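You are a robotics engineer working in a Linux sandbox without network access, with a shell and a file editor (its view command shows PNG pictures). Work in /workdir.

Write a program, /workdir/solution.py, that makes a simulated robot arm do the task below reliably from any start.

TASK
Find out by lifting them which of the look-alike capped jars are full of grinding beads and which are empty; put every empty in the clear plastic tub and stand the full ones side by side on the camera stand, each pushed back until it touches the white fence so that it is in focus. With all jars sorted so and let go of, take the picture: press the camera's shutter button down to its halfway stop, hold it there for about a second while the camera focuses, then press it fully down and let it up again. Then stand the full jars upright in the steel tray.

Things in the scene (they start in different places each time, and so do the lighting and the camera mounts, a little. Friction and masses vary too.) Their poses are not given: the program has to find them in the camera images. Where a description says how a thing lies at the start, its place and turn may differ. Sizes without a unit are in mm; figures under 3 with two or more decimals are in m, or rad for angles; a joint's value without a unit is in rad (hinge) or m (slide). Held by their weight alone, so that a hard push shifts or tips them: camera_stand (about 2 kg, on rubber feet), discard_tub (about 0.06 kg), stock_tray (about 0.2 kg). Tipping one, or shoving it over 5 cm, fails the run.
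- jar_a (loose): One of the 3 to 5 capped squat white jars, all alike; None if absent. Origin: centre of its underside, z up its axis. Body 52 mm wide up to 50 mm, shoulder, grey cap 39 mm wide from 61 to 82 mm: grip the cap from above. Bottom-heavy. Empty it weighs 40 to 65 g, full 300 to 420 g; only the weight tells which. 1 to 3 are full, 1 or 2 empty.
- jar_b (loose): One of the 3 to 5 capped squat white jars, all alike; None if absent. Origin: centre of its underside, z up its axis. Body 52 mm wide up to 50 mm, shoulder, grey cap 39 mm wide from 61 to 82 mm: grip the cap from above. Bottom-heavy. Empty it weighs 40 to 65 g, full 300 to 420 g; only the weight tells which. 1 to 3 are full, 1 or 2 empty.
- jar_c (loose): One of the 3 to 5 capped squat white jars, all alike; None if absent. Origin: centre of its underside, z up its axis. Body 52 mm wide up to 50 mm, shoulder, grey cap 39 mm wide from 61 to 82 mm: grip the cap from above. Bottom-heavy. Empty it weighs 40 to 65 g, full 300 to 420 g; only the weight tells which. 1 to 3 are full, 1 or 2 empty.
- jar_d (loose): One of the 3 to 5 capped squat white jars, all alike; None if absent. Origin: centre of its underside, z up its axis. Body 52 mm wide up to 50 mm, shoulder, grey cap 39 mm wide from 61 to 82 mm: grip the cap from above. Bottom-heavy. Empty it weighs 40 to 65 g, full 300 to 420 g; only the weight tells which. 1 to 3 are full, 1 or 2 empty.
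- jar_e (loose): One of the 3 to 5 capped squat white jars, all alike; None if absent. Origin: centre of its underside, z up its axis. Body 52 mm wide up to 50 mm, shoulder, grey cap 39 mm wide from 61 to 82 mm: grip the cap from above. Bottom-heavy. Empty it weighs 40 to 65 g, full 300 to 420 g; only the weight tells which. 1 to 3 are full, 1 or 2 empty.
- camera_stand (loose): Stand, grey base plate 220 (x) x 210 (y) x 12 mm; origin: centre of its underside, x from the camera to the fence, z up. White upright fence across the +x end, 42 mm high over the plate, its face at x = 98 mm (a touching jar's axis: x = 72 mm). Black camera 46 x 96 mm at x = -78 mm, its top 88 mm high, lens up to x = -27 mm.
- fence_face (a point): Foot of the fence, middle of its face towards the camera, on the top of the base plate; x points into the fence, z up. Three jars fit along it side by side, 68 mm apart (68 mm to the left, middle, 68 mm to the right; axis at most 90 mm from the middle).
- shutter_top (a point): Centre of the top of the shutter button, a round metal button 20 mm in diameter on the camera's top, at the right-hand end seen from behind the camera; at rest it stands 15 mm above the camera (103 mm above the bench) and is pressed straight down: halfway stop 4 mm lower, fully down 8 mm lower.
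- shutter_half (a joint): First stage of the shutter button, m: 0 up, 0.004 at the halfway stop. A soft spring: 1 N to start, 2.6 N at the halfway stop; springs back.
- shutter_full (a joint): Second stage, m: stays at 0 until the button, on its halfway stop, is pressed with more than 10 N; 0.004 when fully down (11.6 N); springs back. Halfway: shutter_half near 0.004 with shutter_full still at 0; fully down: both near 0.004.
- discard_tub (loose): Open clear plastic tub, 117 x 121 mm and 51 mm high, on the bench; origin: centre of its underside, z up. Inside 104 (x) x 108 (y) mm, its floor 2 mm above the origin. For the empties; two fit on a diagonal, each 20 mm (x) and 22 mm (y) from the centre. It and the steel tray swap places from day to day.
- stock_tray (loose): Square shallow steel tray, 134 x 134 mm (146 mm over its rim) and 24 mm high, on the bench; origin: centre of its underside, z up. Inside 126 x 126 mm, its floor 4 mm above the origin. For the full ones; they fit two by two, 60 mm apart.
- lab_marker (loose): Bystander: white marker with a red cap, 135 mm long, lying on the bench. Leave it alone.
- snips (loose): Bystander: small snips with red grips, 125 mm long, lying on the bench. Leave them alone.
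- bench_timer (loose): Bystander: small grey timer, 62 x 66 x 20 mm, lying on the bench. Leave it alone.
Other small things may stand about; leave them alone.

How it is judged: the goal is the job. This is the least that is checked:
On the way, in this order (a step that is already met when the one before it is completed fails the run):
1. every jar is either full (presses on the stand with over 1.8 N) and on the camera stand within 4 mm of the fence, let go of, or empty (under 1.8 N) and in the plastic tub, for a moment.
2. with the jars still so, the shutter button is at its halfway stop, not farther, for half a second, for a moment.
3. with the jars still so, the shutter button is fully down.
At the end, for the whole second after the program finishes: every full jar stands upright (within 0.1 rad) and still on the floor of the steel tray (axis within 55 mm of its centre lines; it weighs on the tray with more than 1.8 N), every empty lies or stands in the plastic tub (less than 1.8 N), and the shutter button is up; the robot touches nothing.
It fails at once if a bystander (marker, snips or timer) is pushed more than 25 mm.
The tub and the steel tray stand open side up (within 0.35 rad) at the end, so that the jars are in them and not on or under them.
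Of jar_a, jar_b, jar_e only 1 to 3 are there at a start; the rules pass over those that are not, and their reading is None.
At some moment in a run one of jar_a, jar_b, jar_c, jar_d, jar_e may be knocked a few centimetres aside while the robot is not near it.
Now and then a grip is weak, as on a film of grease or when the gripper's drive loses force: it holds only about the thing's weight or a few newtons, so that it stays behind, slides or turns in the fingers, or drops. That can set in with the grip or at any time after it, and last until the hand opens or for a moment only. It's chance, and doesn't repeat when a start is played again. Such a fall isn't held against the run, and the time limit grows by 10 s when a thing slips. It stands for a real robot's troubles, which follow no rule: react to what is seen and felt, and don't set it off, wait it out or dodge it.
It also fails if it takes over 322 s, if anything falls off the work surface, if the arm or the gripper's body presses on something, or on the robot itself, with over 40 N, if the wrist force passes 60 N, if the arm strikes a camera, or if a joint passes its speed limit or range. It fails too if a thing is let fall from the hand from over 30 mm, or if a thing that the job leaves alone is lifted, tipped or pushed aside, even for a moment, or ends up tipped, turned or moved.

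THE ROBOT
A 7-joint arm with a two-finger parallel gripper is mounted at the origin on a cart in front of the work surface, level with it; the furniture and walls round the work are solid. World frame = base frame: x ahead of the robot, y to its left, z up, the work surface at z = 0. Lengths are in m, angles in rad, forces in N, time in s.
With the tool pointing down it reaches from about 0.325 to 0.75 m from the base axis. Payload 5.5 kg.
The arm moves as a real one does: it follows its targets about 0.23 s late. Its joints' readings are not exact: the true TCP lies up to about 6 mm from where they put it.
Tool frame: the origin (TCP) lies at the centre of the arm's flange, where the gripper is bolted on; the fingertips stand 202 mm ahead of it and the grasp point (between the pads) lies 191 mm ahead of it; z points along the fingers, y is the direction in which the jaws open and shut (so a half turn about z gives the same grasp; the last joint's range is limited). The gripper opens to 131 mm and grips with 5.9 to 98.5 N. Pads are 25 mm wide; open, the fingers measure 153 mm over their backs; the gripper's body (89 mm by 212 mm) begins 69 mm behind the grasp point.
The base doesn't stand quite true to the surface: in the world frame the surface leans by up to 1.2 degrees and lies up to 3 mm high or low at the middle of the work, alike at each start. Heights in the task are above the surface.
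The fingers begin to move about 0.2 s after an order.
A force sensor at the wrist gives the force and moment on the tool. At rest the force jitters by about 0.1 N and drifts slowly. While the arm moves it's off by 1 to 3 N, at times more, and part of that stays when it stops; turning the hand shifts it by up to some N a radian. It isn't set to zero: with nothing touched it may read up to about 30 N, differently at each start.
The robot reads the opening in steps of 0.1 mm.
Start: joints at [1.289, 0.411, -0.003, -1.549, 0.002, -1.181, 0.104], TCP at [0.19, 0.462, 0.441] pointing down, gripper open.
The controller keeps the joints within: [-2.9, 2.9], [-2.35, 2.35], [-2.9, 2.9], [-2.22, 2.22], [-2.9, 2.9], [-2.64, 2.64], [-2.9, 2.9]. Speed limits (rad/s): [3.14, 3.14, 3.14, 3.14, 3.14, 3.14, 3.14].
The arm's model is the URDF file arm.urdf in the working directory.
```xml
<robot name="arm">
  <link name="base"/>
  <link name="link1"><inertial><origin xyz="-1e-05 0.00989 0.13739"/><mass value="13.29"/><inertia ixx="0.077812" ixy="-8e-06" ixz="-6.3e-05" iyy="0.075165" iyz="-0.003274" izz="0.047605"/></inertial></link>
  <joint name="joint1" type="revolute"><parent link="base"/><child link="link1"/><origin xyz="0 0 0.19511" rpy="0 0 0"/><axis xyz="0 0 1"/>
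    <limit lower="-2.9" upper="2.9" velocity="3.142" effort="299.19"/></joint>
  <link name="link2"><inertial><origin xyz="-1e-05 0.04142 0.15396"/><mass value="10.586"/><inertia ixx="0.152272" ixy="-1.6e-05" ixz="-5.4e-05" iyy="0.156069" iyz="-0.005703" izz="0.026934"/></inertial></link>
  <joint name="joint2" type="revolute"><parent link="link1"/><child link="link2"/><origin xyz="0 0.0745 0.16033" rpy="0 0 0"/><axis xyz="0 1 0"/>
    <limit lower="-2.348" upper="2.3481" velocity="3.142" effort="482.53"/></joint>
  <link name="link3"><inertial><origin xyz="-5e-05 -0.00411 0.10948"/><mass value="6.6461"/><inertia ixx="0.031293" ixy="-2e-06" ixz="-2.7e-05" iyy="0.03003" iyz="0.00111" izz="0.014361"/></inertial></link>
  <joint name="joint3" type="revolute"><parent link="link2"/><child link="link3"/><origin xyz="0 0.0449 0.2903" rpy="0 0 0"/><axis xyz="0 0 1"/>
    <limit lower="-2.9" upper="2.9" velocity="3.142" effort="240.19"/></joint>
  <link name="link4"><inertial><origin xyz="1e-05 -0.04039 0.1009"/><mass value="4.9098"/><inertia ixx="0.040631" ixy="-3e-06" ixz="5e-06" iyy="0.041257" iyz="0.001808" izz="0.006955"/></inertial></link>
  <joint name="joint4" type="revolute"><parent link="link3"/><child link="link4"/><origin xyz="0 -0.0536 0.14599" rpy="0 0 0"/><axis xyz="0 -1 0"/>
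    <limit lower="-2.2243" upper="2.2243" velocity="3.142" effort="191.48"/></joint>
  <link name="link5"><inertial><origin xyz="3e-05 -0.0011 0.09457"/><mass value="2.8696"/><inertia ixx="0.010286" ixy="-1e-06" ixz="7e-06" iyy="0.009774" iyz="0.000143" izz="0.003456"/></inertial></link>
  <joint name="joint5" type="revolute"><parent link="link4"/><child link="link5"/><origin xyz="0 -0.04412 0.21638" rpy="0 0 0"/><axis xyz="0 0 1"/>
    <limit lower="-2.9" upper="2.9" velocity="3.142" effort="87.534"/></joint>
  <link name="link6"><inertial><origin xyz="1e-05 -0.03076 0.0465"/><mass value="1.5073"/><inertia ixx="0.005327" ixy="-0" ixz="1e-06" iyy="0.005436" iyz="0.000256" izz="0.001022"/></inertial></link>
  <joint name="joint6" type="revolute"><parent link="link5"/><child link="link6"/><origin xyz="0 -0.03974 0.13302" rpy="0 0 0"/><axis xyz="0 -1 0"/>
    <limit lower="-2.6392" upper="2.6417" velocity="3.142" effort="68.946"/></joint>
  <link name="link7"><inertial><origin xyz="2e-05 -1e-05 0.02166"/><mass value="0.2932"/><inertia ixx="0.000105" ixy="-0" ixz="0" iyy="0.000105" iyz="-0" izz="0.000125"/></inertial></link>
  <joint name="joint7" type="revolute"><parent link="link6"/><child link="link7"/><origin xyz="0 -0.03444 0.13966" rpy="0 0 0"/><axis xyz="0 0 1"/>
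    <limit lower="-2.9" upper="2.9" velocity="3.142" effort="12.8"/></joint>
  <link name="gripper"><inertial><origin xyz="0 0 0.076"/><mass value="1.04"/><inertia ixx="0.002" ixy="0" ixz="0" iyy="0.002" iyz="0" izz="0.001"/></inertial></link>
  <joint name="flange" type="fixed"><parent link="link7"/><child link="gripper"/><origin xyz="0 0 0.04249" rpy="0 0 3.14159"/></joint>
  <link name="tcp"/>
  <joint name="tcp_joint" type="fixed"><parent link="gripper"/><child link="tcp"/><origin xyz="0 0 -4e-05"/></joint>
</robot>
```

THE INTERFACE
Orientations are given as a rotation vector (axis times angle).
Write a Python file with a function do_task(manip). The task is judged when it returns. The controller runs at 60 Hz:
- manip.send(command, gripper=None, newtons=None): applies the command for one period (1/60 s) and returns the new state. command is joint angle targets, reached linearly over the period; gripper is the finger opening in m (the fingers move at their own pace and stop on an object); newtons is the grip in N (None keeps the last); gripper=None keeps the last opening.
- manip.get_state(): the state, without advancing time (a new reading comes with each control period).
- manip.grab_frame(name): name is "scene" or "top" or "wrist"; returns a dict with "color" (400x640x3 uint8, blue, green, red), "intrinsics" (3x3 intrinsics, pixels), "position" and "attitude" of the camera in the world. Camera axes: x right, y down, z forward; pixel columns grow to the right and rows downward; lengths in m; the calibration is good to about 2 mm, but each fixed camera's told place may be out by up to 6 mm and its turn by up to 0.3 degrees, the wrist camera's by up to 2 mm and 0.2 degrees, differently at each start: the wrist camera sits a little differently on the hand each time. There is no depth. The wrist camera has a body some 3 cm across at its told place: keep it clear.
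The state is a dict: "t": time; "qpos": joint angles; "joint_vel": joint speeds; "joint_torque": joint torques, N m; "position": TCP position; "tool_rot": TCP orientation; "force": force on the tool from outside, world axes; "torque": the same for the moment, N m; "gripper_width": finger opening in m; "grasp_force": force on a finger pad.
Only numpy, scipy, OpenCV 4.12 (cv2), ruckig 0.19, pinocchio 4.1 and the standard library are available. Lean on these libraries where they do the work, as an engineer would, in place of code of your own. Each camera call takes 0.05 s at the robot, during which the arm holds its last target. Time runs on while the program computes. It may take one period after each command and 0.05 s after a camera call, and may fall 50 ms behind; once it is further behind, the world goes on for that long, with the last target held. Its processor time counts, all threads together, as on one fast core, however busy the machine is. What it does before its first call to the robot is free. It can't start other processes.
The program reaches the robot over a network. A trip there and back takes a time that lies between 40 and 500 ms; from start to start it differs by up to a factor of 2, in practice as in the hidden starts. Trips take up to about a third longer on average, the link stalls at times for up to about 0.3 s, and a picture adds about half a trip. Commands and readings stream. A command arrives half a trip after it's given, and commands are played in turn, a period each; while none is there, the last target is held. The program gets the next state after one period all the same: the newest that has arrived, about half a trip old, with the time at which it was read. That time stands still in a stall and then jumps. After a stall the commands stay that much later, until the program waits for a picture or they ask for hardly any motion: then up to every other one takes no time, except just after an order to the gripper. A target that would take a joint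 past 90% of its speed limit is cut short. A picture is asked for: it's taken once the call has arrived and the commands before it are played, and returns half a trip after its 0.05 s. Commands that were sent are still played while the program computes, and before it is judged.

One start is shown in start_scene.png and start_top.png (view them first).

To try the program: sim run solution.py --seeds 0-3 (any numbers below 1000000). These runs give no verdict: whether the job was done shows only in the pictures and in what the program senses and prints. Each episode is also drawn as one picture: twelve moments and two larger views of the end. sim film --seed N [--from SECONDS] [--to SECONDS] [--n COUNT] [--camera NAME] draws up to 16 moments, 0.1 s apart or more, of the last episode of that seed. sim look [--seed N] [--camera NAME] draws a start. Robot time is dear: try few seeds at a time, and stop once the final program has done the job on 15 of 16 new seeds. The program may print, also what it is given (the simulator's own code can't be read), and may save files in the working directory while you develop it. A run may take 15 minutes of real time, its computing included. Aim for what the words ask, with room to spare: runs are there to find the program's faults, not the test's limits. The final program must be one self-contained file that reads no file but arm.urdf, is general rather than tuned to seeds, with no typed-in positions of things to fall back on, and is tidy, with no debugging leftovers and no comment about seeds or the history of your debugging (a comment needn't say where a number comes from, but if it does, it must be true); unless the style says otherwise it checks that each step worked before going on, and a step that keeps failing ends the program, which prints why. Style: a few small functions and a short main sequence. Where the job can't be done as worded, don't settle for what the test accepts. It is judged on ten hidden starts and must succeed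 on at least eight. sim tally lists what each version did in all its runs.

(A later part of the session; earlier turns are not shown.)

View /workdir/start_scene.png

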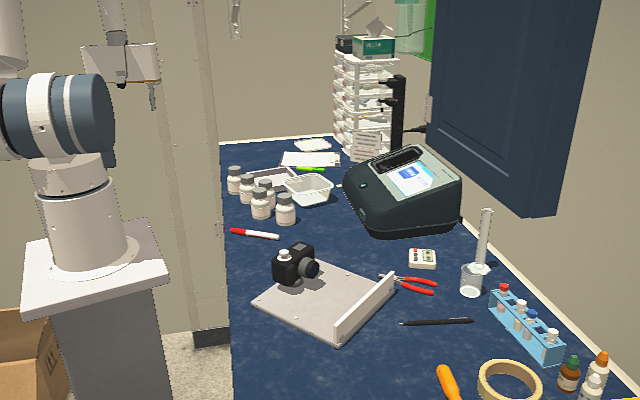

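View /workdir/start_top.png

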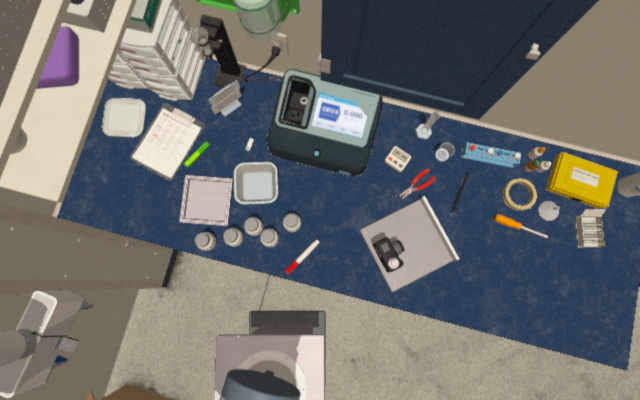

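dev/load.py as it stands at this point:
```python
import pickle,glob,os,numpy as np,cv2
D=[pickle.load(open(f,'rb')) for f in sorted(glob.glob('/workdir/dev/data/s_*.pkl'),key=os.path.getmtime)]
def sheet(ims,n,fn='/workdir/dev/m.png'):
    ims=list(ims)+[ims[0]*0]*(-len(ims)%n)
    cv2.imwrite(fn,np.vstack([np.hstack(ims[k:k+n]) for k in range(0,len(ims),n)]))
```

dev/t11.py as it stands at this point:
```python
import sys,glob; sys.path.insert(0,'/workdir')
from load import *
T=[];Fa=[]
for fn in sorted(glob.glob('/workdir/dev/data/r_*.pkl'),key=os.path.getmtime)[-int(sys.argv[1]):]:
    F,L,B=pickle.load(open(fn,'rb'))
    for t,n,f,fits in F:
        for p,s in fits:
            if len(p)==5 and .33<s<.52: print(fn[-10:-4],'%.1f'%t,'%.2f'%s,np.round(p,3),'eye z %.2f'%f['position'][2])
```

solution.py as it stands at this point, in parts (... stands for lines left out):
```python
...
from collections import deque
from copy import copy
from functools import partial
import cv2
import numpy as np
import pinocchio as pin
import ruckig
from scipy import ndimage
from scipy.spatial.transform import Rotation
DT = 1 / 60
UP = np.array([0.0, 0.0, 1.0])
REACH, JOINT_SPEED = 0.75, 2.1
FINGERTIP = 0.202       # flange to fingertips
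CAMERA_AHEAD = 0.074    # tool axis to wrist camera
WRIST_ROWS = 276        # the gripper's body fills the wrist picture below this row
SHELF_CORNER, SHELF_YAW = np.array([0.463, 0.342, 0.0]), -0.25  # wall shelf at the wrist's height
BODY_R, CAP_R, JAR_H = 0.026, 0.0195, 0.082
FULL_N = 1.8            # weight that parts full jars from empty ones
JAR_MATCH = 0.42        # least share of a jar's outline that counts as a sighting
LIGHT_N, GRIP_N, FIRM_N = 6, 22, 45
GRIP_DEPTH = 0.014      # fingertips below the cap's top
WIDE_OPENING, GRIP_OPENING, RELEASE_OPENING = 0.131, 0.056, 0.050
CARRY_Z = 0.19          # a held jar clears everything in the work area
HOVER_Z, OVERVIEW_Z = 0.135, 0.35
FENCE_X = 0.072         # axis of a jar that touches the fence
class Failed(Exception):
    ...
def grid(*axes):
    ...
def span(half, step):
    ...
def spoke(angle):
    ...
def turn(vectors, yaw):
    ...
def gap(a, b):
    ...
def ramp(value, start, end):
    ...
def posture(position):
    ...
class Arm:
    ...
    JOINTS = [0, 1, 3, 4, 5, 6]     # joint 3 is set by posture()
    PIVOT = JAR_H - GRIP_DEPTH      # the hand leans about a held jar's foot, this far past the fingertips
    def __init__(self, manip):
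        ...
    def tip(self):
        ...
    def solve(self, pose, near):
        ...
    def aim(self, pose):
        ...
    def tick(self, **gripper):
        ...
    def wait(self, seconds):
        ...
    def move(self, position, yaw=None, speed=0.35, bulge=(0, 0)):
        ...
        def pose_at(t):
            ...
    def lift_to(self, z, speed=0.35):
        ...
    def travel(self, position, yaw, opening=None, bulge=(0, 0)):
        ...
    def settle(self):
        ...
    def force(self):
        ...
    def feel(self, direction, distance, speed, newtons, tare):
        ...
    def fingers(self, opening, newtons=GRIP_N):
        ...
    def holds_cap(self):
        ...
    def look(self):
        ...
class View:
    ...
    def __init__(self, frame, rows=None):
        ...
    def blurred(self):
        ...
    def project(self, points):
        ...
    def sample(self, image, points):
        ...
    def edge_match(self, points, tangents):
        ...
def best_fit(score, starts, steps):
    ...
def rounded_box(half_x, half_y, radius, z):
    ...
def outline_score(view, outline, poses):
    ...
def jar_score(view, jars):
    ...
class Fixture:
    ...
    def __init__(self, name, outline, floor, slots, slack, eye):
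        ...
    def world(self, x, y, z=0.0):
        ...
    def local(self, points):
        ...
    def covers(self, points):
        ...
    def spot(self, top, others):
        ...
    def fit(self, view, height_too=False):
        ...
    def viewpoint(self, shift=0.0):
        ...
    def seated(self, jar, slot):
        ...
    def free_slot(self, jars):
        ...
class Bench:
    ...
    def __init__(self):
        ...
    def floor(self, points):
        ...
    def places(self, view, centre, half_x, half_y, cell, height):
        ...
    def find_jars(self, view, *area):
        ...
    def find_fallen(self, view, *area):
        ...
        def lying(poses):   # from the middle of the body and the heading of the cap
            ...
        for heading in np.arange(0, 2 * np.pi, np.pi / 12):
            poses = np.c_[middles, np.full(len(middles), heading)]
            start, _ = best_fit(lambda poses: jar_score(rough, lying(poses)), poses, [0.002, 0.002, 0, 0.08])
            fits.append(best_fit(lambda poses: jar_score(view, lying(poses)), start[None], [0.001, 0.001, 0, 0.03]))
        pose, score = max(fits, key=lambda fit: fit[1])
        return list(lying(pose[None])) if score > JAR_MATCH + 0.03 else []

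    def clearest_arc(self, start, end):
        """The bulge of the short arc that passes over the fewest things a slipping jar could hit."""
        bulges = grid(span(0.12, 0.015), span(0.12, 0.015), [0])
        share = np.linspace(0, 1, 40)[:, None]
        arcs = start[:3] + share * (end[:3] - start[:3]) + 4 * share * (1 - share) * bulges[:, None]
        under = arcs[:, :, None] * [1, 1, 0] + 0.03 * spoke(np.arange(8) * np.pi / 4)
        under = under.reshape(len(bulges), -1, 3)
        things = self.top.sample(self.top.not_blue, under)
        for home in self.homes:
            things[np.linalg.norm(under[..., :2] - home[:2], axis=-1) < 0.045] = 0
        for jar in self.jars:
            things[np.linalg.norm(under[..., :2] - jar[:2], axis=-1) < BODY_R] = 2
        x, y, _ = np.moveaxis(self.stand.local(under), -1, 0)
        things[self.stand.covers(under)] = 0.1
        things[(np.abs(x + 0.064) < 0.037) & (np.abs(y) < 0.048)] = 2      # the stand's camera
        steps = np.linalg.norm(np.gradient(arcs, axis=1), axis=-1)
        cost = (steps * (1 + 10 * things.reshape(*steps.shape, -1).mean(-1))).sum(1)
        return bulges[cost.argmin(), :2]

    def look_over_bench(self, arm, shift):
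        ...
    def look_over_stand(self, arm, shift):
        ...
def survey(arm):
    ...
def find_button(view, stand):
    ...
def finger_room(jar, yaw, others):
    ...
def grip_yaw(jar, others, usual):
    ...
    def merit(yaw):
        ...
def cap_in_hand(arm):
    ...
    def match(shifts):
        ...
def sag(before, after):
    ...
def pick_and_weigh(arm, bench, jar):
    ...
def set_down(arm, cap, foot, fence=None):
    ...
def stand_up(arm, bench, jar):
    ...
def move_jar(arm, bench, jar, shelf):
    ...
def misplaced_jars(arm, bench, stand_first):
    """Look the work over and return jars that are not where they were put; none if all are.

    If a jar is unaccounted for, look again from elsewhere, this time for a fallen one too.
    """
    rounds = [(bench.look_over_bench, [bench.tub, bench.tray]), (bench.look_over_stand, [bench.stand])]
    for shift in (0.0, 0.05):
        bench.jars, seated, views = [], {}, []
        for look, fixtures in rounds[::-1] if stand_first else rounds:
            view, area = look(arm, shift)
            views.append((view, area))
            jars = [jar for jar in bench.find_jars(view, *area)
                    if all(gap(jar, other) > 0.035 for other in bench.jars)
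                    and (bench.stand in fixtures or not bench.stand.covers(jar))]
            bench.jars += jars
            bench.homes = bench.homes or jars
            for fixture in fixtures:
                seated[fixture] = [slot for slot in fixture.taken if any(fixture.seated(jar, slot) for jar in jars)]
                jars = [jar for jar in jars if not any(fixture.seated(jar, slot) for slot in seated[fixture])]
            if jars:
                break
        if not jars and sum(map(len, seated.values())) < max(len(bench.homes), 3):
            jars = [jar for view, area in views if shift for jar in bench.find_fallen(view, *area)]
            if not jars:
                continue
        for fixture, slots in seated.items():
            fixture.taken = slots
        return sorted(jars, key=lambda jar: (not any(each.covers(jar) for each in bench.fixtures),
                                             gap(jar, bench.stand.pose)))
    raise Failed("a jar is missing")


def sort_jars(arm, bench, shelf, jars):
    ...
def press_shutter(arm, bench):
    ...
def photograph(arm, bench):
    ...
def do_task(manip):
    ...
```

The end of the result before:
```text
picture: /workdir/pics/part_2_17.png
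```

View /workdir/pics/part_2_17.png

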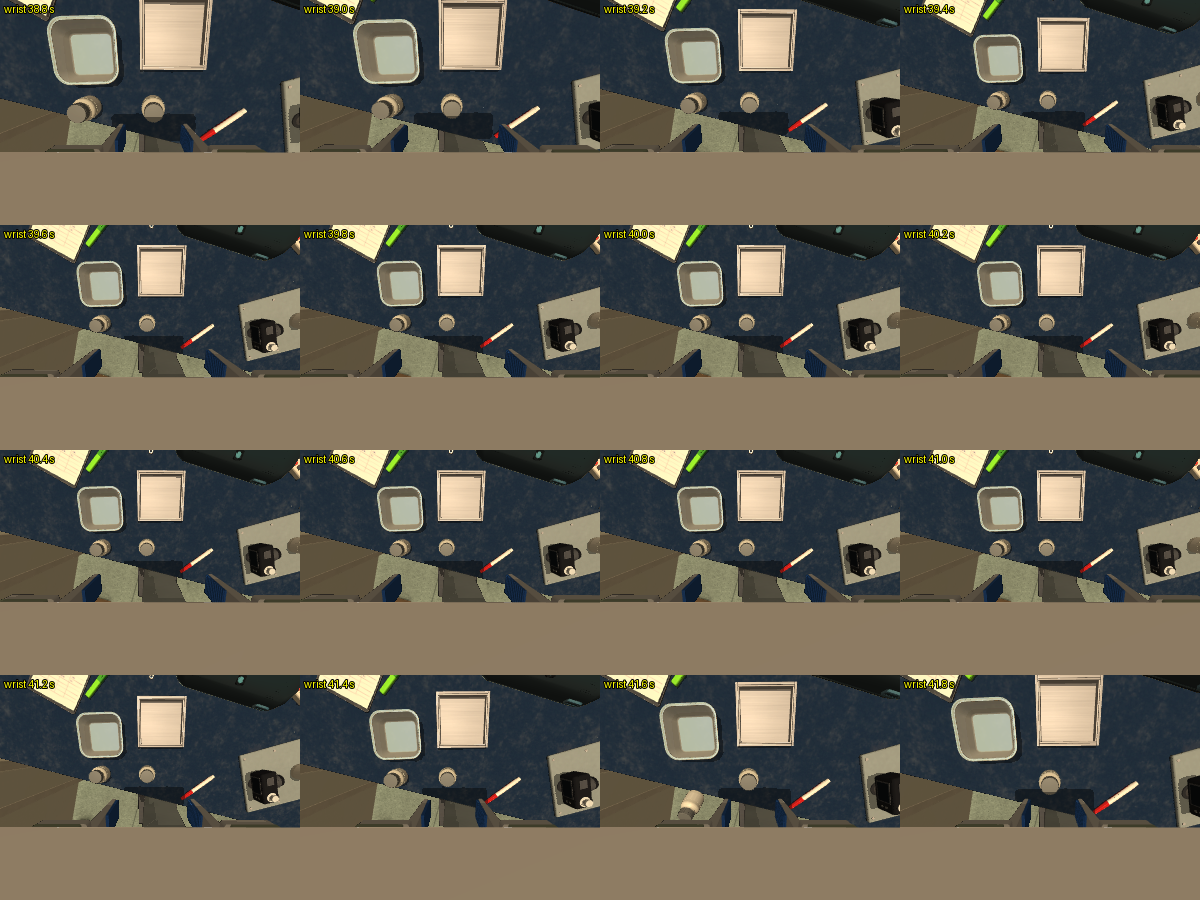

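```bash
cd /workdir; python3 - <<'E'
s=open('solution.py').read()
def rep(a,b,n=1):
    global s
    assert s.count(a)>=1,a
    s=s.replace(a,b)
rep('''    def clearest_arc(''','''    def urgency(self, jar):
        """Sort key: first jars that block a fixture, then those with least bench on the robot's side."""
        back = np.arange(0, 0.25, 0.003)
        line = np.r_[jar[:2], 0] - np.outer(back, [1, 0, 0])
        bare = self.top.sample(self.top.not_blue, line[None])[0] < 0.5
        return not any(fixture.covers(jar) for fixture in self.fixtures), back[bare].max(initial=0)

    def clearest_arc(''')
rep('''key=lambda jar: (not any(each.covers(jar) for each in bench.fixtures),
                                             gap(jar, bench.stand.pose)))''','key=bench.urgency)')
open('solution.py','w').write(s)
E
cat > dev/t12.py <<'E'
import sys,glob; sys.path.insert(0,'/workdir')
from load import *
from solution import *
ims=[]
for fn in sorted(glob.glob('/workdir/dev/data/r_*.pkl'),key=os.path.getmtime)[-9:]:
    F,L,B=pickle.load(open(fn,'rb')); b=Bench(); b.plane=B['plane']; b.top=View(F[0][2])
    for fx,p in zip(b.fixtures,B['poses']): fx.pose=p
    js=sorted(b.find_jars(View(F[4][2],276),np.array([.48,.06]),.2,.36),key=b.urgency); b.homes=js
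    print([(np.round(j[:2],2).tolist(),round(b.urgency(j)[1],3)) for j in js])
    im=cv2.resize(F[0][2]['color'],None,fx=2,fy=2); sh=np.linspace(0,1,40)[:,None]
    def arc(a,e,c):
        u=np.r_[b.clearest_arc(a,e),0]; P=(a[:3]+sh*(e[:3]-a[:3])+4*sh*(1-sh)*u)*[1,1,0]; cv2.polylines(im,[(b.top.project(P)*2).astype('i4')],False,c)
    for i,j in enumerate(js): b.jars=js[i+1:]; arc(j,b.stand.viewpoint(),(0,0,255)); arc(j,b.tub.viewpoint(),(0,255,0))
    b.jars=[]
    for y in (0,.068,-.068): arc(b.stand.world(.072,y),b.tray.viewpoint(),(0,255,255))
    ims.append(im[280:620,320:960])
sheet(ims,3)
E
python3 dev/t12.py; cat solution.py
```

View /workdir/dev/m.png

```text
[([0.41, 0.14], np.float64(0.045)), ([0.45, 0.25], np.float64(0.06)), ([0.43, 0.01], np.float64(0.099)), ([0.48, 0.07], np.float64(0.138)), ([0.5, -0.04], np.float64(0.183))]
[([0.44, 0.19], np.float64(0.051)), ([0.44, 0.12], np.float64(0.075)), ([0.43, 0.02], np.float64(0.087)), ([0.49, 0.06], np.float64(0.141))]
[([0.42, 0.2], np.float64(0.0)), ([0.42, 0.1], np.float64(0.06)), ([0.48, 0.04], np.float64(0.141))]
[([0.44, 0.2], np.float64(0.054)), ([0.42, 0.12], np.float64(0.066)), ([0.43, -0.0], np.float64(0.102)), ([0.49, 0.06], np.float64(0.144))]
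[([0.42, 0.19], np.float64(0.0)), ([0.45, 0.11], np.float64(0.081)), ([0.43, 0.01], np.float64(0.09)), ([0.49, 0.07], np.float64(0.132)), ([0.5, -0.12], np.float64(0.198))]
[([0.44, 0.24], np.float64(0.048)), ([0.44, 0.1], np.float64(0.09)), ([0.47, 0.02], np.float64(0.135))]
[([0.45, 0.27], np.float64(0.048)), ([0.45, 0.1], np.float64(0.093)), ([0.51, -0.11], np.float64(0.213))]
[([0.44, 0.26], np.float64(0.048)), ([0.45, 0.15], np.float64(0.084)), ([0.43, 0.0], np.float64(0.096)), ([0.47, 0.06], np.float64(0.129)), ([0.52, -0.09], np.float64(0.219))]
[([0.43, 0.19], np.float64(0.051)), ([0.43, 0.13], np.float64(0.069)), ([0.43, -0.01], np.float64(0.108)), ([0.47, 0.06], np.float64(0.129)), ([0.53, -0.07], np.float64(0.222))]
"""Sort jars by weight, photograph the full ones, then stock them in the tray.

Hand poses are (x, y, z, yaw) of the fingertips; yaw is the side the wrist camera is on.
Fixture poses are (x, y, z, yaw) of their origins.
Jar poses are (x, y, z) of the cap's top and the (x, y) rotation vector of their tilt.
"""
from collections import deque
from copy import copy
from functools import partial

import cv2
import numpy as np
import pinocchio as pin
import ruckig
from scipy import ndimage
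from scipy.spatial.transform import Rotation

DT = 1 / 60
UP = np.array([0.0, 0.0, 1.0])
REACH, JOINT_SPEED = 0.75, 2.1
FINGERTIP = 0.202       # flange to fingertips
CAMERA_AHEAD = 0.074    # tool axis to wrist camera
WRIST_ROWS = 276        # the gripper's body fills the wrist picture below this row
SHELF_CORNER, SHELF_YAW = np.array([0.463, 0.342, 0.0]), -0.25  # wall shelf at the wrist's height

BODY_R, CAP_R, JAR_H = 0.026, 0.0195, 0.082
FULL_N = 1.8            # weight that parts full jars from empty ones
JAR_MATCH = 0.42        # least share of a jar's outline that counts as a sighting
LIGHT_N, GRIP_N, FIRM_N = 6, 22, 45
GRIP_DEPTH = 0.014      # fingertips below the cap's top
WIDE_OPENING, GRIP_OPENING, RELEASE_OPENING = 0.131, 0.056, 0.050
CARRY_Z = 0.19          # a held jar clears everything in the work area
HOVER_Z, OVERVIEW_Z = 0.135, 0.35
FENCE_X = 0.072         # axis of a jar that touches the fence


class Failed(Exception):
    """A step that could not be done."""


def grid(*axes):
    return np.stack(np.meshgrid(*axes, indexing="ij"), -1).reshape(-1, len(axes))


def span(half, step):
    return np.arange(-half, half + step / 2, step)


def spoke(angle):
    return np.stack([np.cos(angle), np.sin(angle), np.zeros_like(angle)], -1)


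def turn(vectors, yaw):
    """Turn vectors about z; an array of yaws adds a leading axis."""
    rot = Rotation.from_rotvec(np.multiply.outer(yaw, UP)).as_matrix()
    return np.asarray(vectors) @ np.swapaxes(rot, -1, -2)


def gap(a, b):
    return np.hypot(a[0] - b[0], a[1] - b[1])


def ramp(value, start, end):
    return np.clip((value - start) / (end - start), 0, 1)


# ---------------------------------------------------------------- arm

def posture(position):
    """Elbow swing (joint 3) and lean of the hand that keep the wrist off the wall shelf."""
    along, across, _ = turn(position - SHELF_CORNER, -SHELF_YAW)
    distance = np.hypot(min(along, 0), min(across, 0))
    swing = 1.1 * ramp(distance, 0.29, 0.09) * ramp(np.hypot(*position[:2]), 0.42, 0.58)
    lean = 0.17 * ramp(distance, 0.17, 0.07) * ramp(position[2], 0.095, 0.17)
    return swing, Rotation.from_rotvec(lean * spoke(SHELF_YAW))


class Arm:
    """Straight-line and force-guided motion with the hand pointing down."""

    JOINTS = [0, 1, 3, 4, 5, 6]     # joint 3 is set by posture()
    PIVOT = JAR_H - GRIP_DEPTH      # the hand leans about a held jar's foot, this far past the fingertips

    def __init__(self, manip):
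        self.manip = manip
        self.model = pin.buildModelFromUrdf("arm.urdf")
        self.data = self.model.createData()
        self.tcp = self.model.getFrameId("tcp")
        self.state = manip.get_state()
        self.forces = deque([self.state["force"]], maxlen=18)
        self.q = np.array(self.state["qpos"])
        side = Rotation.from_rotvec(self.state["tool_rot"]).apply([1, 0, 0])
        self.pose = np.r_[self.tip(), np.arctan2(side[1], side[0])]

    def tip(self):
        pointing = Rotation.from_rotvec(self.state["tool_rot"]).apply(UP)
        return self.state["position"] + (FINGERTIP + self.PIVOT) * pointing + self.PIVOT * UP

    def solve(self, pose, near):
        """Joint angles for a hand pose."""
        q = near.copy()
        q[2], lean = posture(pose[:3])
        rot = (lean * Rotation.from_euler("xz", [np.pi, pose[3]])).as_matrix()
        flange = pose[:3] - self.PIVOT * UP - (FINGERTIP + self.PIVOT) * rot[:, 2]
        for _ in range(10):
            jac = pin.computeFrameJacobian(self.model, self.data, q, self.tcp, pin.LOCAL_WORLD_ALIGNED)
            at = pin.updateFramePlacement(self.model, self.data, self.tcp)
            error = np.r_[flange - at.translation, pin.log3(rot @ at.rotation.T)]
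            if np.abs(error).max() < 1e-6:
                break
            q[self.JOINTS] += np.linalg.solve(jac[:, self.JOINTS], error)
        else:
            raise Failed(f"the hand cannot reach {np.round(pose, 3)}")
        if np.any(np.abs(q) > self.model.upperPositionLimit - 0.02):
            raise Failed(f"a joint would pass its range at {np.round(pose, 3)}")
        return q

    def aim(self, pose):
        """Make a hand pose the target, for one period."""
        self.q, self.pose = self.solve(pose, self.q), pose
        self.tick()

    def tick(self, **gripper):
        self.state = self.manip.send(self.q, **gripper)
        self.forces.append(self.state["force"])

    def wait(self, seconds):
        for _ in range(round(seconds / DT)):
            self.tick()

    def move(self, position, yaw=None, speed=0.35, bulge=(0, 0)):
        """Move in a line, or in an arc whose middle lies a bulge (x, y) off that line."""
        start = self.pose
        plan = ruckig.InputParameter(4)
        plan.current_position = list(start)
        plan.target_position = [*position, start[3] if yaw is None else yaw]
        plan.max_velocity = [speed] * 3 + [1.6]
        plan.max_acceleration = [1.0] * 3 + [4.0]
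        plan.max_jerk = [8.0] * 3 + [30.0]
        plan.synchronization = ruckig.Synchronization.Phase
        path = ruckig.Trajectory(4)
        ruckig.Ruckig(4).calculate(plan, path)

        def pose_at(t):
            pose = np.array(path.at_time(min(t, path.duration))[0])
            share = gap(pose, start) / max(gap(position, start), 1e-9)
            return pose + 4 * share * (1 - share) * np.r_[bulge, 0, 0]

        joints = [self.q]
        for t in np.arange(0.1, path.duration, 0.1):
            joints.append(self.solve(pose_at(t), joints[-1]))
        fastest = np.abs(np.diff(joints, axis=0)).max(initial=0) / 0.1
        step = DT / max(1, fastest / JOINT_SPEED)
        for t in np.arange(step, path.duration + step, step):
            self.aim(pose_at(t))

    def lift_to(self, z, speed=0.35):
        self.move([*self.pose[:2], z], speed=speed)

    def travel(self, position, yaw, opening=None, bulge=(0, 0)):
        """Go to a pose without crossing the bench, or moving the fingers, below carrying height."""
        if self.pose[2] < CARRY_Z:
            self.lift_to(CARRY_Z)
        self.tick(gripper=opening)
        self.move([*position[:2], max(position[2], CARRY_Z)], yaw, bulge=bulge)
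        self.move(position)

    def settle(self):
        """Wait until the arm has caught up with its target."""
        for _ in range(round(2 / DT)):
            self.tick()
            if (np.linalg.norm(self.tip() - self.pose[:3]) < 0.0015
                    and np.abs(self.state["joint_vel"]).max() < 0.015):
                return

    def force(self):
        """The force reading, averaged over a short rest."""
        self.wait(self.forces.maxlen * DT)
        return np.mean(self.forces, axis=0)

    def feel(self, direction, distance, speed, newtons, tare):
        """Creep until something pushes back; returns where that was, or None."""
        for _ in range(round(distance / speed / DT)):
            self.aim(self.pose + np.r_[direction * speed * DT, 0])
            if (tare - np.mean(list(self.forces)[-3:], axis=0)) @ direction > newtons:
                return self.tip()
        return None

    def fingers(self, opening, newtons=GRIP_N):
        """Move the fingers and wait until they have arrived or stopped on something."""
        self.tick(gripper=opening, newtons=newtons)
        began = self.state["t"]
        widths = deque([(began, self.state["gripper_width"])], maxlen=9)
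        while self.state["t"] < began + 3 and abs(widths[-1][1] - opening) > 0.001:
            self.tick()
            if self.state["t"] > widths[-1][0]:
                widths.append((self.state["t"], self.state["gripper_width"]))
            if opening == 0 and self.state["grasp_force"] > 1 and np.ptp(widths, axis=0)[1] < 0.0003:
                break

    def holds_cap(self):
        return abs(self.state["gripper_width"] - 2 * CAP_R) < 0.004

    def look(self):
        self.settle()
        frame = self.manip.grab_frame("wrist")
        self.state = self.manip.get_state()
        return View(frame, WRIST_ROWS)


# ---------------------------------------------------------------- vision

class View:
    """A picture as an edge field that is indifferent to exposure and shadow."""

    def __init__(self, frame, rows=None):
        self.eye = np.asarray(frame["position"])
        self.matrix = frame["intrinsics"] @ Rotation.from_rotvec(frame["attitude"]).as_matrix().T
        blue, green, red = cv2.split(cv2.GaussianBlur(frame["color"][:rows].astype(np.float32), (0, 0), 0.7))
        red_, green_, blue_ = (np.log(channel + 20) for channel in (red, green, blue))
        channels = cv2.merge([red_, 3 * (red_ - green_), 3 * (green_ - blue_)])
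        dx, dy = (cv2.Sobel(channels, -1, *order) / 8 for order in ((1, 0), (0, 1)))
        tensor = cv2.merge([(dx * dx - dy * dy).sum(2), 2 * (dx * dy).sum(2), (dx * dx + dy * dy).sum(2)])
        tensor = cv2.GaussianBlur(tensor, (0, 0), 0.5)
        self.edges = tensor[..., :2] / (cv2.dilate(tensor[..., 2], np.ones((3, 3))) + 0.01 ** 2)[..., None]
        bluish = (blue - red) / (blue + red + 20)
        bluish /= np.percentile(bluish, 88)
        self.not_blue = ramp(bluish, 0.7, 0.4)
        self.not_bench = self.not_blue * ramp(red / np.median(red[bluish > 0.6]), 1.4, 2.0)
        self.black = self.not_blue - self.not_bench

    def blurred(self):
        rough = copy(self)
        rough.edges = cv2.GaussianBlur(self.edges, (0, 0), 1.5)
        return rough

    def project(self, points):
        scaled = (points - self.eye) @ self.matrix.T
        return scaled[..., :2] / scaled[..., 2:]

    def sample(self, image, points):
        """Values of an image at a two-dimensional array of world points."""
        return cv2.remap(image, self.project(points).astype(np.float32), None, cv2.INTER_LINEAR)

    def edge_match(self, points, tangents):
        """How well edges follow a curve (1 along it, -1 across), and its length in the picture."""
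        dx, dy = np.moveaxis(self.project(points + 0.001 * tangents) - self.project(points), -1, 0)
        edge = self.sample(self.edges, points)
        length = np.hypot(dx, dy) + 1e-6
        return (edge[..., 0] * (dy * dy - dx * dx) - edge[..., 1] * 2 * dx * dy) / length ** 2, length


def best_fit(score, starts, steps):
    """Take the best of the starting poses and refine it by pattern search."""
    pose = starts[score(starts).argmax()]
    moves = grid(*[[0, -step, step] if step else [0] for step in steps])
    for _ in range(3):
        for _ in range(10):
            scores = score(pose + moves)
            pose = pose + moves[scores.argmax()]
            if scores.argmax() == 0:
                break
        moves = moves / 2
    return pose, scores.max()


def rounded_box(half_x, half_y, radius, z):
    """Points and outward normals round a level rectangle with rounded corners."""
    points, normals = [], []
    for quarter, (a, b) in enumerate([(half_x, half_y), (half_y, half_x)] * 2):
        side = grid([a], np.linspace(radius - b, b - radius, 18)[1:-1], [z])
        corner = spoke(np.linspace(0, np.pi / 2, 8 if radius else 0))
        points += [turn(np.r_[side, [a - radius, b - radius, z] + radius * corner], quarter * np.pi / 2)]
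        normals += [turn(np.r_[spoke(np.zeros(len(side))), corner], quarter * np.pi / 2)]
    return np.vstack(points), np.vstack(normals)


def outline_score(view, outline, poses):
    """How well a bright shape matches the picture at each pose: edges on it, bench outside it."""
    points = poses[:, None, :3] + turn(outline[0], poses[:, 3])
    normals = turn(outline[1], poses[:, 3])
    match, _ = view.edge_match(points, np.cross(UP, normals))
    inside, outside = (view.sample(view.not_bench, points + step * normals) for step in (-0.004, 0.004))
    return (match + inside - outside).mean(1) / 2


def jar_score(view, jars):
    """How well the silhouettes of cap and body match the picture at each pose."""
    rot = Rotation.from_rotvec(np.c_[jars[:, 3:], np.zeros(len(jars))]).as_matrix()
    foot = jars[:, None, :3] - JAR_H * rot[:, None, :, 2]
    eye = (view.eye - foot) @ rot
    off_axis = np.linalg.norm(eye[..., :2], axis=-1)
    ring = spoke(np.linspace(0, 2 * np.pi, 24, endpoint=False))
    score = 0
    for radius, low, high in ((CAP_R, 0.061, JAR_H), (BODY_R, 0.003, 0.047)):
        # The outline of a cylinder: the near half of its foot, one half of its top, and two flanks.
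        near = (eye * ring).sum(-1) > radius
        halves = np.where(near | (eye[..., 2] > high), radius, -radius)[..., None] * ring
        flanks = (np.arctan2(eye[..., 1], eye[..., 0])
                  + np.arccos(radius / np.maximum(off_axis, radius)) * np.repeat([1, -1], 4))
        flank_heights = np.tile(np.linspace(low, high, 9)[1::2], 2)
        points = np.concatenate([halves + np.where(near, low, high)[..., None] * UP,
                                 radius * spoke(flanks) + flank_heights[:, None] * UP], axis=1)
        tangents = np.r_[np.cross(UP, ring) * radius * np.pi / 12, np.tile(UP * (high - low) / 4, (8, 1))]
        seen = np.c_[np.ones_like(near), np.tile(off_axis > radius, 8)]
        if radius == BODY_R:    # the shoulder is no edge from the side, and the cap hides part of the body
< truncated lines 316-453 >
...mbda poses: jar_score(rough, lying(poses)), poses, [0.002, 0.002, 0, 0.08])
            fits.append(best_fit(lambda poses: jar_score(view, lying(poses)), start[None], [0.001, 0.001, 0, 0.03]))
        pose, score = max(fits, key=lambda fit: fit[1])
        return list(lying(pose[None])) if score > JAR_MATCH + 0.03 else []

    def urgency(self, jar):
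        """Sort key: first jars that block a fixture, then those with least bench on the robot's side."""
        back = np.arange(0, 0.25, 0.003)
        line = np.r_[jar[:2], 0] - np.outer(back, [1, 0, 0])
        bare = self.top.sample(self.top.not_blue, line[None])[0] < 0.5
        return not any(fixture.covers(jar) for fixture in self.fixtures), back[bare].max(initial=0)

    def clearest_arc(self, start, end):
        """The bulge of the short arc that passes over the fewest things a slipping jar could hit."""
        bulges = grid(span(0.12, 0.015), span(0.12, 0.015), [0])
        share = np.linspace(0, 1, 40)[:, None]
        arcs = start[:3] + share * (end[:3] - start[:3]) + 4 * share * (1 - share) * bulges[:, None]
        under = arcs[:, :, None] * [1, 1, 0] + 0.03 * spoke(np.arange(8) * np.pi / 4)
        under = under.reshape(len(bulges), -1, 3)
        things = self.top.sample(self.top.not_blue, under)
        for home in self.homes:
            things[np.linalg.norm(under[..., :2] - home[:2], axis=-1) < 0.045] = 0
        for jar in self.jars:
            things[np.linalg.norm(under[..., :2] - jar[:2], axis=-1) < BODY_R] = 2
        x, y, _ = np.moveaxis(self.stand.local(under), -1, 0)
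        things[self.stand.covers(under)] = 0.1
        things[(np.abs(x + 0.064) < 0.037) & (np.abs(y) < 0.048)] = 2      # the stand's camera
        steps = np.linalg.norm(np.gradient(arcs, axis=1), axis=-1)
        cost = (steps * (1 + 10 * things.reshape(*steps.shape, -1).mean(-1))).sum(1)
        return bulges[cost.argmin(), :2]

    def look_over_bench(self, arm, shift):
        """Look down on the tub, the tray and the bench before them; returns the view and its area."""
        xs, ys = np.array([self.tub.pose[:2], self.tray.pose[:2]]).T
        centre = np.array([xs.max() - 0.08, ys.mean() - 0.06 - 2 * shift])
        arm.travel([centre[0] - CAMERA_AHEAD, centre[1], OVERVIEW_Z], 0.0, WIDE_OPENING)
        view = arm.look()
        self.tub.fit(view)
        self.tray.fit(view)
        return view, (centre - [0.02, 0], 0.2, 0.36)

    def look_over_stand(self, arm, shift):
        """Look down on the stand and its surroundings; returns the view and its area."""
        arm.travel(self.stand.viewpoint(shift), self.stand.pose[3], WIDE_OPENING)
        view = arm.look()
        self.stand.fit(view)
        return view, (self.stand.pose, 0.2, 0.2)


def survey(arm):
    """Locate the fixtures, the bench's plane, the shutter button and the jars."""
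    bench = Bench()
    stand = bench.stand
    top = bench.top = View(arm.manip.grab_frame("top"))
    for i, fixture in enumerate(bench.fixtures):
        fixture.spot(top, bench.fixtures[:i])
    yaws = stand.pose[3] + np.pi / 2 * np.arange(-2, 2)
    camera = stand.pose[:3] + turn(grid(span(0.03, 0.005) - 0.07, span(0.04, 0.005), [0.07]), yaws)
    stand.pose[3] = yaws[top.sample(top.black, camera).mean(1).argmax()]

    for fixture in sorted(bench.fixtures, key=lambda each: (each is stand, gap(each.pose, arm.pose))):
        arm.travel([*fixture.world(-CAMERA_AHEAD, 0)[:2], CARRY_Z + 0.02], fixture.pose[3])
        view = arm.look()
        fixture.fit(view, height_too=True)
    bench.button = find_button(view, stand)

    # The three fixtures are nearly in line, so the slopes are drawn towards level.
    origins = np.array([fixture.pose[:3] for fixture in bench.fixtures])
    terms = np.r_[np.c_[origins[:, :2], np.ones(3)], 0.15 * np.eye(2, 3)]
    bench.plane = np.linalg.lstsq(terms, np.r_[origins[:, 2], 0, 0], rcond=None)[0]
    return bench


def find_button(view, stand):
    """The shutter button's top in the stand's frame, found by the bright collar round it."""
    collar = spoke(np.linspace(0, 2 * np.pi, 32, endpoint=False))
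    places = grid(span(0.006, 0.001) - 0.078, np.arange(-0.048, 0, 0.001), [0.091])
    starts = np.c_[stand.pose[:3] + turn(places, stand.pose[3]), np.zeros(len(places))]
    pose, score = best_fit(partial(outline_score, view, (0.014 * collar, collar)), starts, [0.001, 0.001, 0, 0])
    if score < 0.2:
        raise Failed("the shutter button is not to be seen")
    return np.r_[stand.local(pose)[:2], 0.103]


# ---------------------------------------------------------------- handling one jar

def finger_room(jar, yaw, others):
    """Clearance between the open fingers round a jar and the caps of the others."""
    room = 0.012
    for other in others:
        x, y, _ = np.abs(turn(other[:3] - jar[:3], -yaw))
        room = min(room, np.hypot(max(x - 0.0125, 0), max(y - GRIP_OPENING / 2 - 0.011, 0)) - CAP_R)
    return room


def grip_yaw(jar, others, usual):
    """Keep the fingers clear of other jars, and close along a leaning jar's slope to right it."""
    def merit(yaw):
        crosswise = abs(spoke(yaw)[:2] @ [jar[4], -jar[3]])
        return finger_room(jar, yaw, others) - 0.002 * abs(yaw - usual) - 0.03 * crosswise
    return max(usual + span(1.5, 0.1), key=merit)


def cap_in_hand(arm):
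    """Where the held cap appears to be (x, y, 0 in the tool frame); None if it is not seen."""
    view = arm.look()
    hand = Rotation.from_rotvec(arm.state["tool_rot"])
    lean = np.cross(UP, hand.apply(-UP))[:2]

    def match(shifts):
        caps = arm.state["position"] + hand.apply(shifts + (FINGERTIP - GRIP_DEPTH) * UP)
        return jar_score(view, np.c_[caps, np.tile(lean, (len(caps), 1))])

    shift, score = best_fit(match, grid(span(0.01, 0.001), span(0.004, 0.001), [0]), [0.001, 0.001, 0])
    return shift if score > 0.33 else None


def sag(before, after):
    """How far a jar may have slid down in the fingers; to the slanting camera it seems to move ahead."""
    if before is None or after is None:
        return GRIP_DEPTH
    return min(2.3 * abs(after[0] - before[0]), GRIP_DEPTH)


def pick_and_weigh(arm, bench, jar):
    """Grip a jar by its cap and lift it a little; returns (weight, cap in hand), or None if not held."""
    others = [other for other in bench.jars if other is not jar]
    yaw = grip_yaw(jar, others, bench.stand.pose[3] if bench.stand.covers(jar) else 0.0)
    arm.travel([*jar[:2], HOVER_Z], yaw, GRIP_OPENING)
    seen = sorted(bench.find_jars(arm.look(), jar, 0.09, 0.09), key=lambda other: gap(other, jar))
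    if not seen or gap(seen[0], jar) > 0.015 or finger_room(seen[0], yaw, seen[1:]) < 0.002:
        print("the jars are not as last seen; looking again")
        return None
    jar, bench.jars = seen[0], others
    arm.move([*jar[:2], jar[2] + 0.015])
    arm.lift_to(jar[2] - GRIP_DEPTH, speed=0.08)
    arm.settle()
    tare = arm.force()
    arm.fingers(0)
    gripped = cap_in_hand(arm)
    arm.lift_to(arm.pose[2] + 0.02, speed=0.06)
    arm.settle()
    hanging = arm.force()
    cap = cap_in_hand(arm)
    slid = min(sag(gripped, cap), sag(np.zeros(3), cap))    # from where it was seen, or was aimed at
    if slid < 0.004 and arm.holds_cap() and arm.state["grasp_force"] > GRIP_N / 2:
        return (tare - hanging)[2], cap
    print("the grip did not hold; trying afresh")
    if arm.holds_cap():
        arm.feel(-UP, 0.02, 0.006, 1.5, hanging)
    arm.fingers(GRIP_OPENING)
    return None


def set_down(arm, cap, foot, fence=None):
    """Lower the held jar to a point, pushing it on to the fence if there is one, and let go.

    Returns the weight that left the hand, or None if the jar was not properly put down.
    """
    tips = foot + (JAR_H - GRIP_DEPTH) * UP - turn(cap * [1, -1, 0], arm.pose[3])
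    arm.travel(tips + 0.022 * UP, arm.pose[3])
    arm.lift_to(tips[2] + 0.003 + max(sag(cap, cap_in_hand(arm)), 0.002), speed=0.06)
    if not arm.holds_cap():
        return None
    arm.settle()
    hanging = arm.force()
    at_fence = True
    if fence is not None:
        arm.tick(newtons=FIRM_N)
        at_fence = arm.feel(fence, 0.014, 0.003, 1.5, hanging) is not None
    touch = arm.feel(-UP, 0.025, 0.004, 1.5 if fence is None else 7, hanging)
    if touch is not None:
        arm.lift_to(touch[2])
    arm.wait(0.2)
    placed = at_fence and touch is not None and arm.holds_cap()
    arm.fingers(RELEASE_OPENING)
    weight = (arm.force() - hanging)[2]
    return weight if placed else None


def stand_up(arm, bench, jar):
    """Lift a fallen jar by a light hold on its cap, so that it swings upright, and put it back."""
    yaw = (np.arctan2(-jar[3], jar[4]) + np.pi / 2) % np.pi - np.pi / 2
    arm.travel([*jar[:2], HOVER_Z], yaw, GRIP_OPENING)
    seen = bench.find_fallen(arm.look(), jar, 0.08, 0.08)
    if not seen:
        return
    cap = seen[0][:3] - 0.004 * spoke(np.arctan2(-seen[0][3], seen[0][4]))
    arm.move([*cap[:2], HOVER_Z])
    arm.lift_to(cap[2] + 0.045, speed=0.08)
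    arm.settle()
    if arm.feel(-UP, 0.05, 0.01, 2, arm.force()) is not None:
        raise Failed("the fingers cannot get at a fallen jar")
    arm.settle()
    arm.fingers(0, LIGHT_N)
    arm.lift_to(cap[2] + 0.06, speed=0.03)
    arm.settle()
    swung = arm.feel(-UP, 0.06, 0.006, 1.5, arm.force()) is not None or not arm.holds_cap()
    arm.fingers(GRIP_OPENING)
    if not swung:
        raise Failed("a fallen jar is too light to swing upright")


def move_jar(arm, bench, jar, shelf):
    """Weigh a jar and put it on the shelf if it is full, else in the tub; True if that went well."""
    held = pick_and_weigh(arm, bench, jar)
    if held is None:
        return False
    weight, cap = held
    full = weight > FULL_N
    target = shelf if full else bench.tub
    print(f"{arm.state['t']:.0f} s: jar of {weight:.1f} N goes to the {target.name}")
    arm.travel(target.viewpoint(), target.pose[3], bulge=bench.clearest_arc(arm.pose, target.viewpoint()))
    view = arm.look()
    if not arm.holds_cap():
        print("the jar slipped out on the way")
        return False
    target.fit(view)
    slot = target.free_slot(bench.find_jars(view, target.pose, 0.13, 0.13))
    if slot is None:
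        print("no room for the jar yet; putting it aside")
        home = max(bench.homes, key=lambda place: min((gap(place, other) for other in bench.jars), default=1))
        set_down(arm, cap, home[:3] - JAR_H * UP)
        return False
    foot = target.world(*slot, target.floor)
    if target is bench.stand:
        fence = spoke(target.pose[3])
        weight = set_down(arm, cap, foot - 0.005 * fence, fence)
    else:
        weight = set_down(arm, cap, foot)
    if weight is None or (weight > FULL_N) != full:
        print("the jar was not put down as planned")
        return False
    target.taken.append(slot)
    return True


# ---------------------------------------------------------------- the job

def misplaced_jars(arm, bench, stand_first):
    """Look the work over and return jars that are not where they were put; none if all are.

    If a jar is unaccounted for, look again from elsewhere, this time for a fallen one too.
    """
    rounds = [(bench.look_over_bench, [bench.tub, bench.tray]), (bench.look_over_stand, [bench.stand])]
    for shift in (0.0, 0.05):
        bench.jars, seated, views = [], {}, []
        for look, fixtures in rounds[::-1] if stand_first else rounds:
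            view, area = look(arm, shift)
            views.append((view, area))
            jars = [jar for jar in bench.find_jars(view, *area)
                    if all(gap(jar, other) > 0.035 for other in bench.jars)
                    and (bench.stand in fixtures or not bench.stand.covers(jar))]
            bench.jars += jars
            bench.homes = bench.homes or jars
            for fixture in fixtures:
                seated[fixture] = [slot for slot in fixture.taken if any(fixture.seated(jar, slot) for jar in jars)]
                jars = [jar for jar in jars if not any(fixture.seated(jar, slot) for slot in seated[fixture])]
            if jars:
                break
        if not jars and sum(map(len, seated.values())) < max(len(bench.homes), 3):
            jars = [jar for view, area in views if shift for jar in bench.find_fallen(view, *area)]
            if not jars:
                continue
        for fixture, slots in seated.items():
            fixture.taken = slots
        return sorted(jars, key=bench.urgency)
    raise Failed("a jar is missing")


def sort_jars(arm, bench, shelf, jars):
    """Move jars until a fresh look finds the full ones on the shelf and the empties in the tub."""
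    for _ in range(10):
        for jar in jars:
            if np.hypot(*jar[3:]) > 1:
                stand_up(arm, bench, jar)
                break
            if not move_jar(arm, bench, jar, shelf):
                break
        jars = misplaced_jars(arm, bench, stand_first=bench.stand.covers(arm.pose))
        if not jars:
            return
    raise Failed(f"the jars keep ending up off the {shelf.name} and the tub")


def press_shutter(arm, bench):
    """Press to the halfway stop, hold, press home and let up; True if each stage was felt."""
    button = bench.stand.world(*bench.button)
    arm.travel(button + 0.02 * UP, bench.stand.pose[3], opening=0)
    arm.fingers(0)
    arm.lift_to(button[2] + 0.009, speed=0.03)
    arm.settle()
    tare = arm.force()
    done = False
    top = arm.feel(-UP, 0.016, 0.003, 0.8, tare)
    if top is not None:
        arm.lift_to(top[2] - 0.0027, speed=0.003)
        arm.feel(-UP, 0.004, 0.0005, 4.5, tare)
        arm.wait(0.7)
        held, halfway = (arm.force() - tare)[2], arm.tip()[2]
        if 3.5 < held < 9:
            bottom = arm.feel(-UP, 0.008, 0.002, 13.5, tare)
            done = bottom is not None and halfway - bottom[2] > 0.003
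            arm.wait(0.2)
        print(f"{arm.state['t']:.0f} s: shutter held with {held:.1f} N, fully pressed: {done}")
    arm.lift_to(button[2] + 0.02, speed=0.03)
    return done


def photograph(arm, bench):
    """Take the picture; take it again if a jar turns out to have been shifted meanwhile."""
    for _ in range(4):
        if press_shutter(arm, bench):
            shifted = misplaced_jars(arm, bench, stand_first=False)
            if not shifted:
                return
            sort_jars(arm, bench, bench.stand, shifted)
    raise Failed("the picture could not be taken")


def do_task(manip):
    arm = Arm(manip)
    try:
        bench = survey(arm)
        sort_jars(arm, bench, bench.stand, misplaced_jars(arm, bench, stand_first=False))
        photograph(arm, bench)
        bench.stand.taken = []
        sort_jars(arm, bench, bench.tray, [jar for jar in bench.jars if bench.stand.covers(jar)])
        print(f"{arm.state['t']:.0f} s: done; {len(bench.tray.taken)} full in the tray, "
              f"{len(bench.tub.taken)} empty in the tub")
    except Failed as why:
        print(f"stopped: {why}")
```

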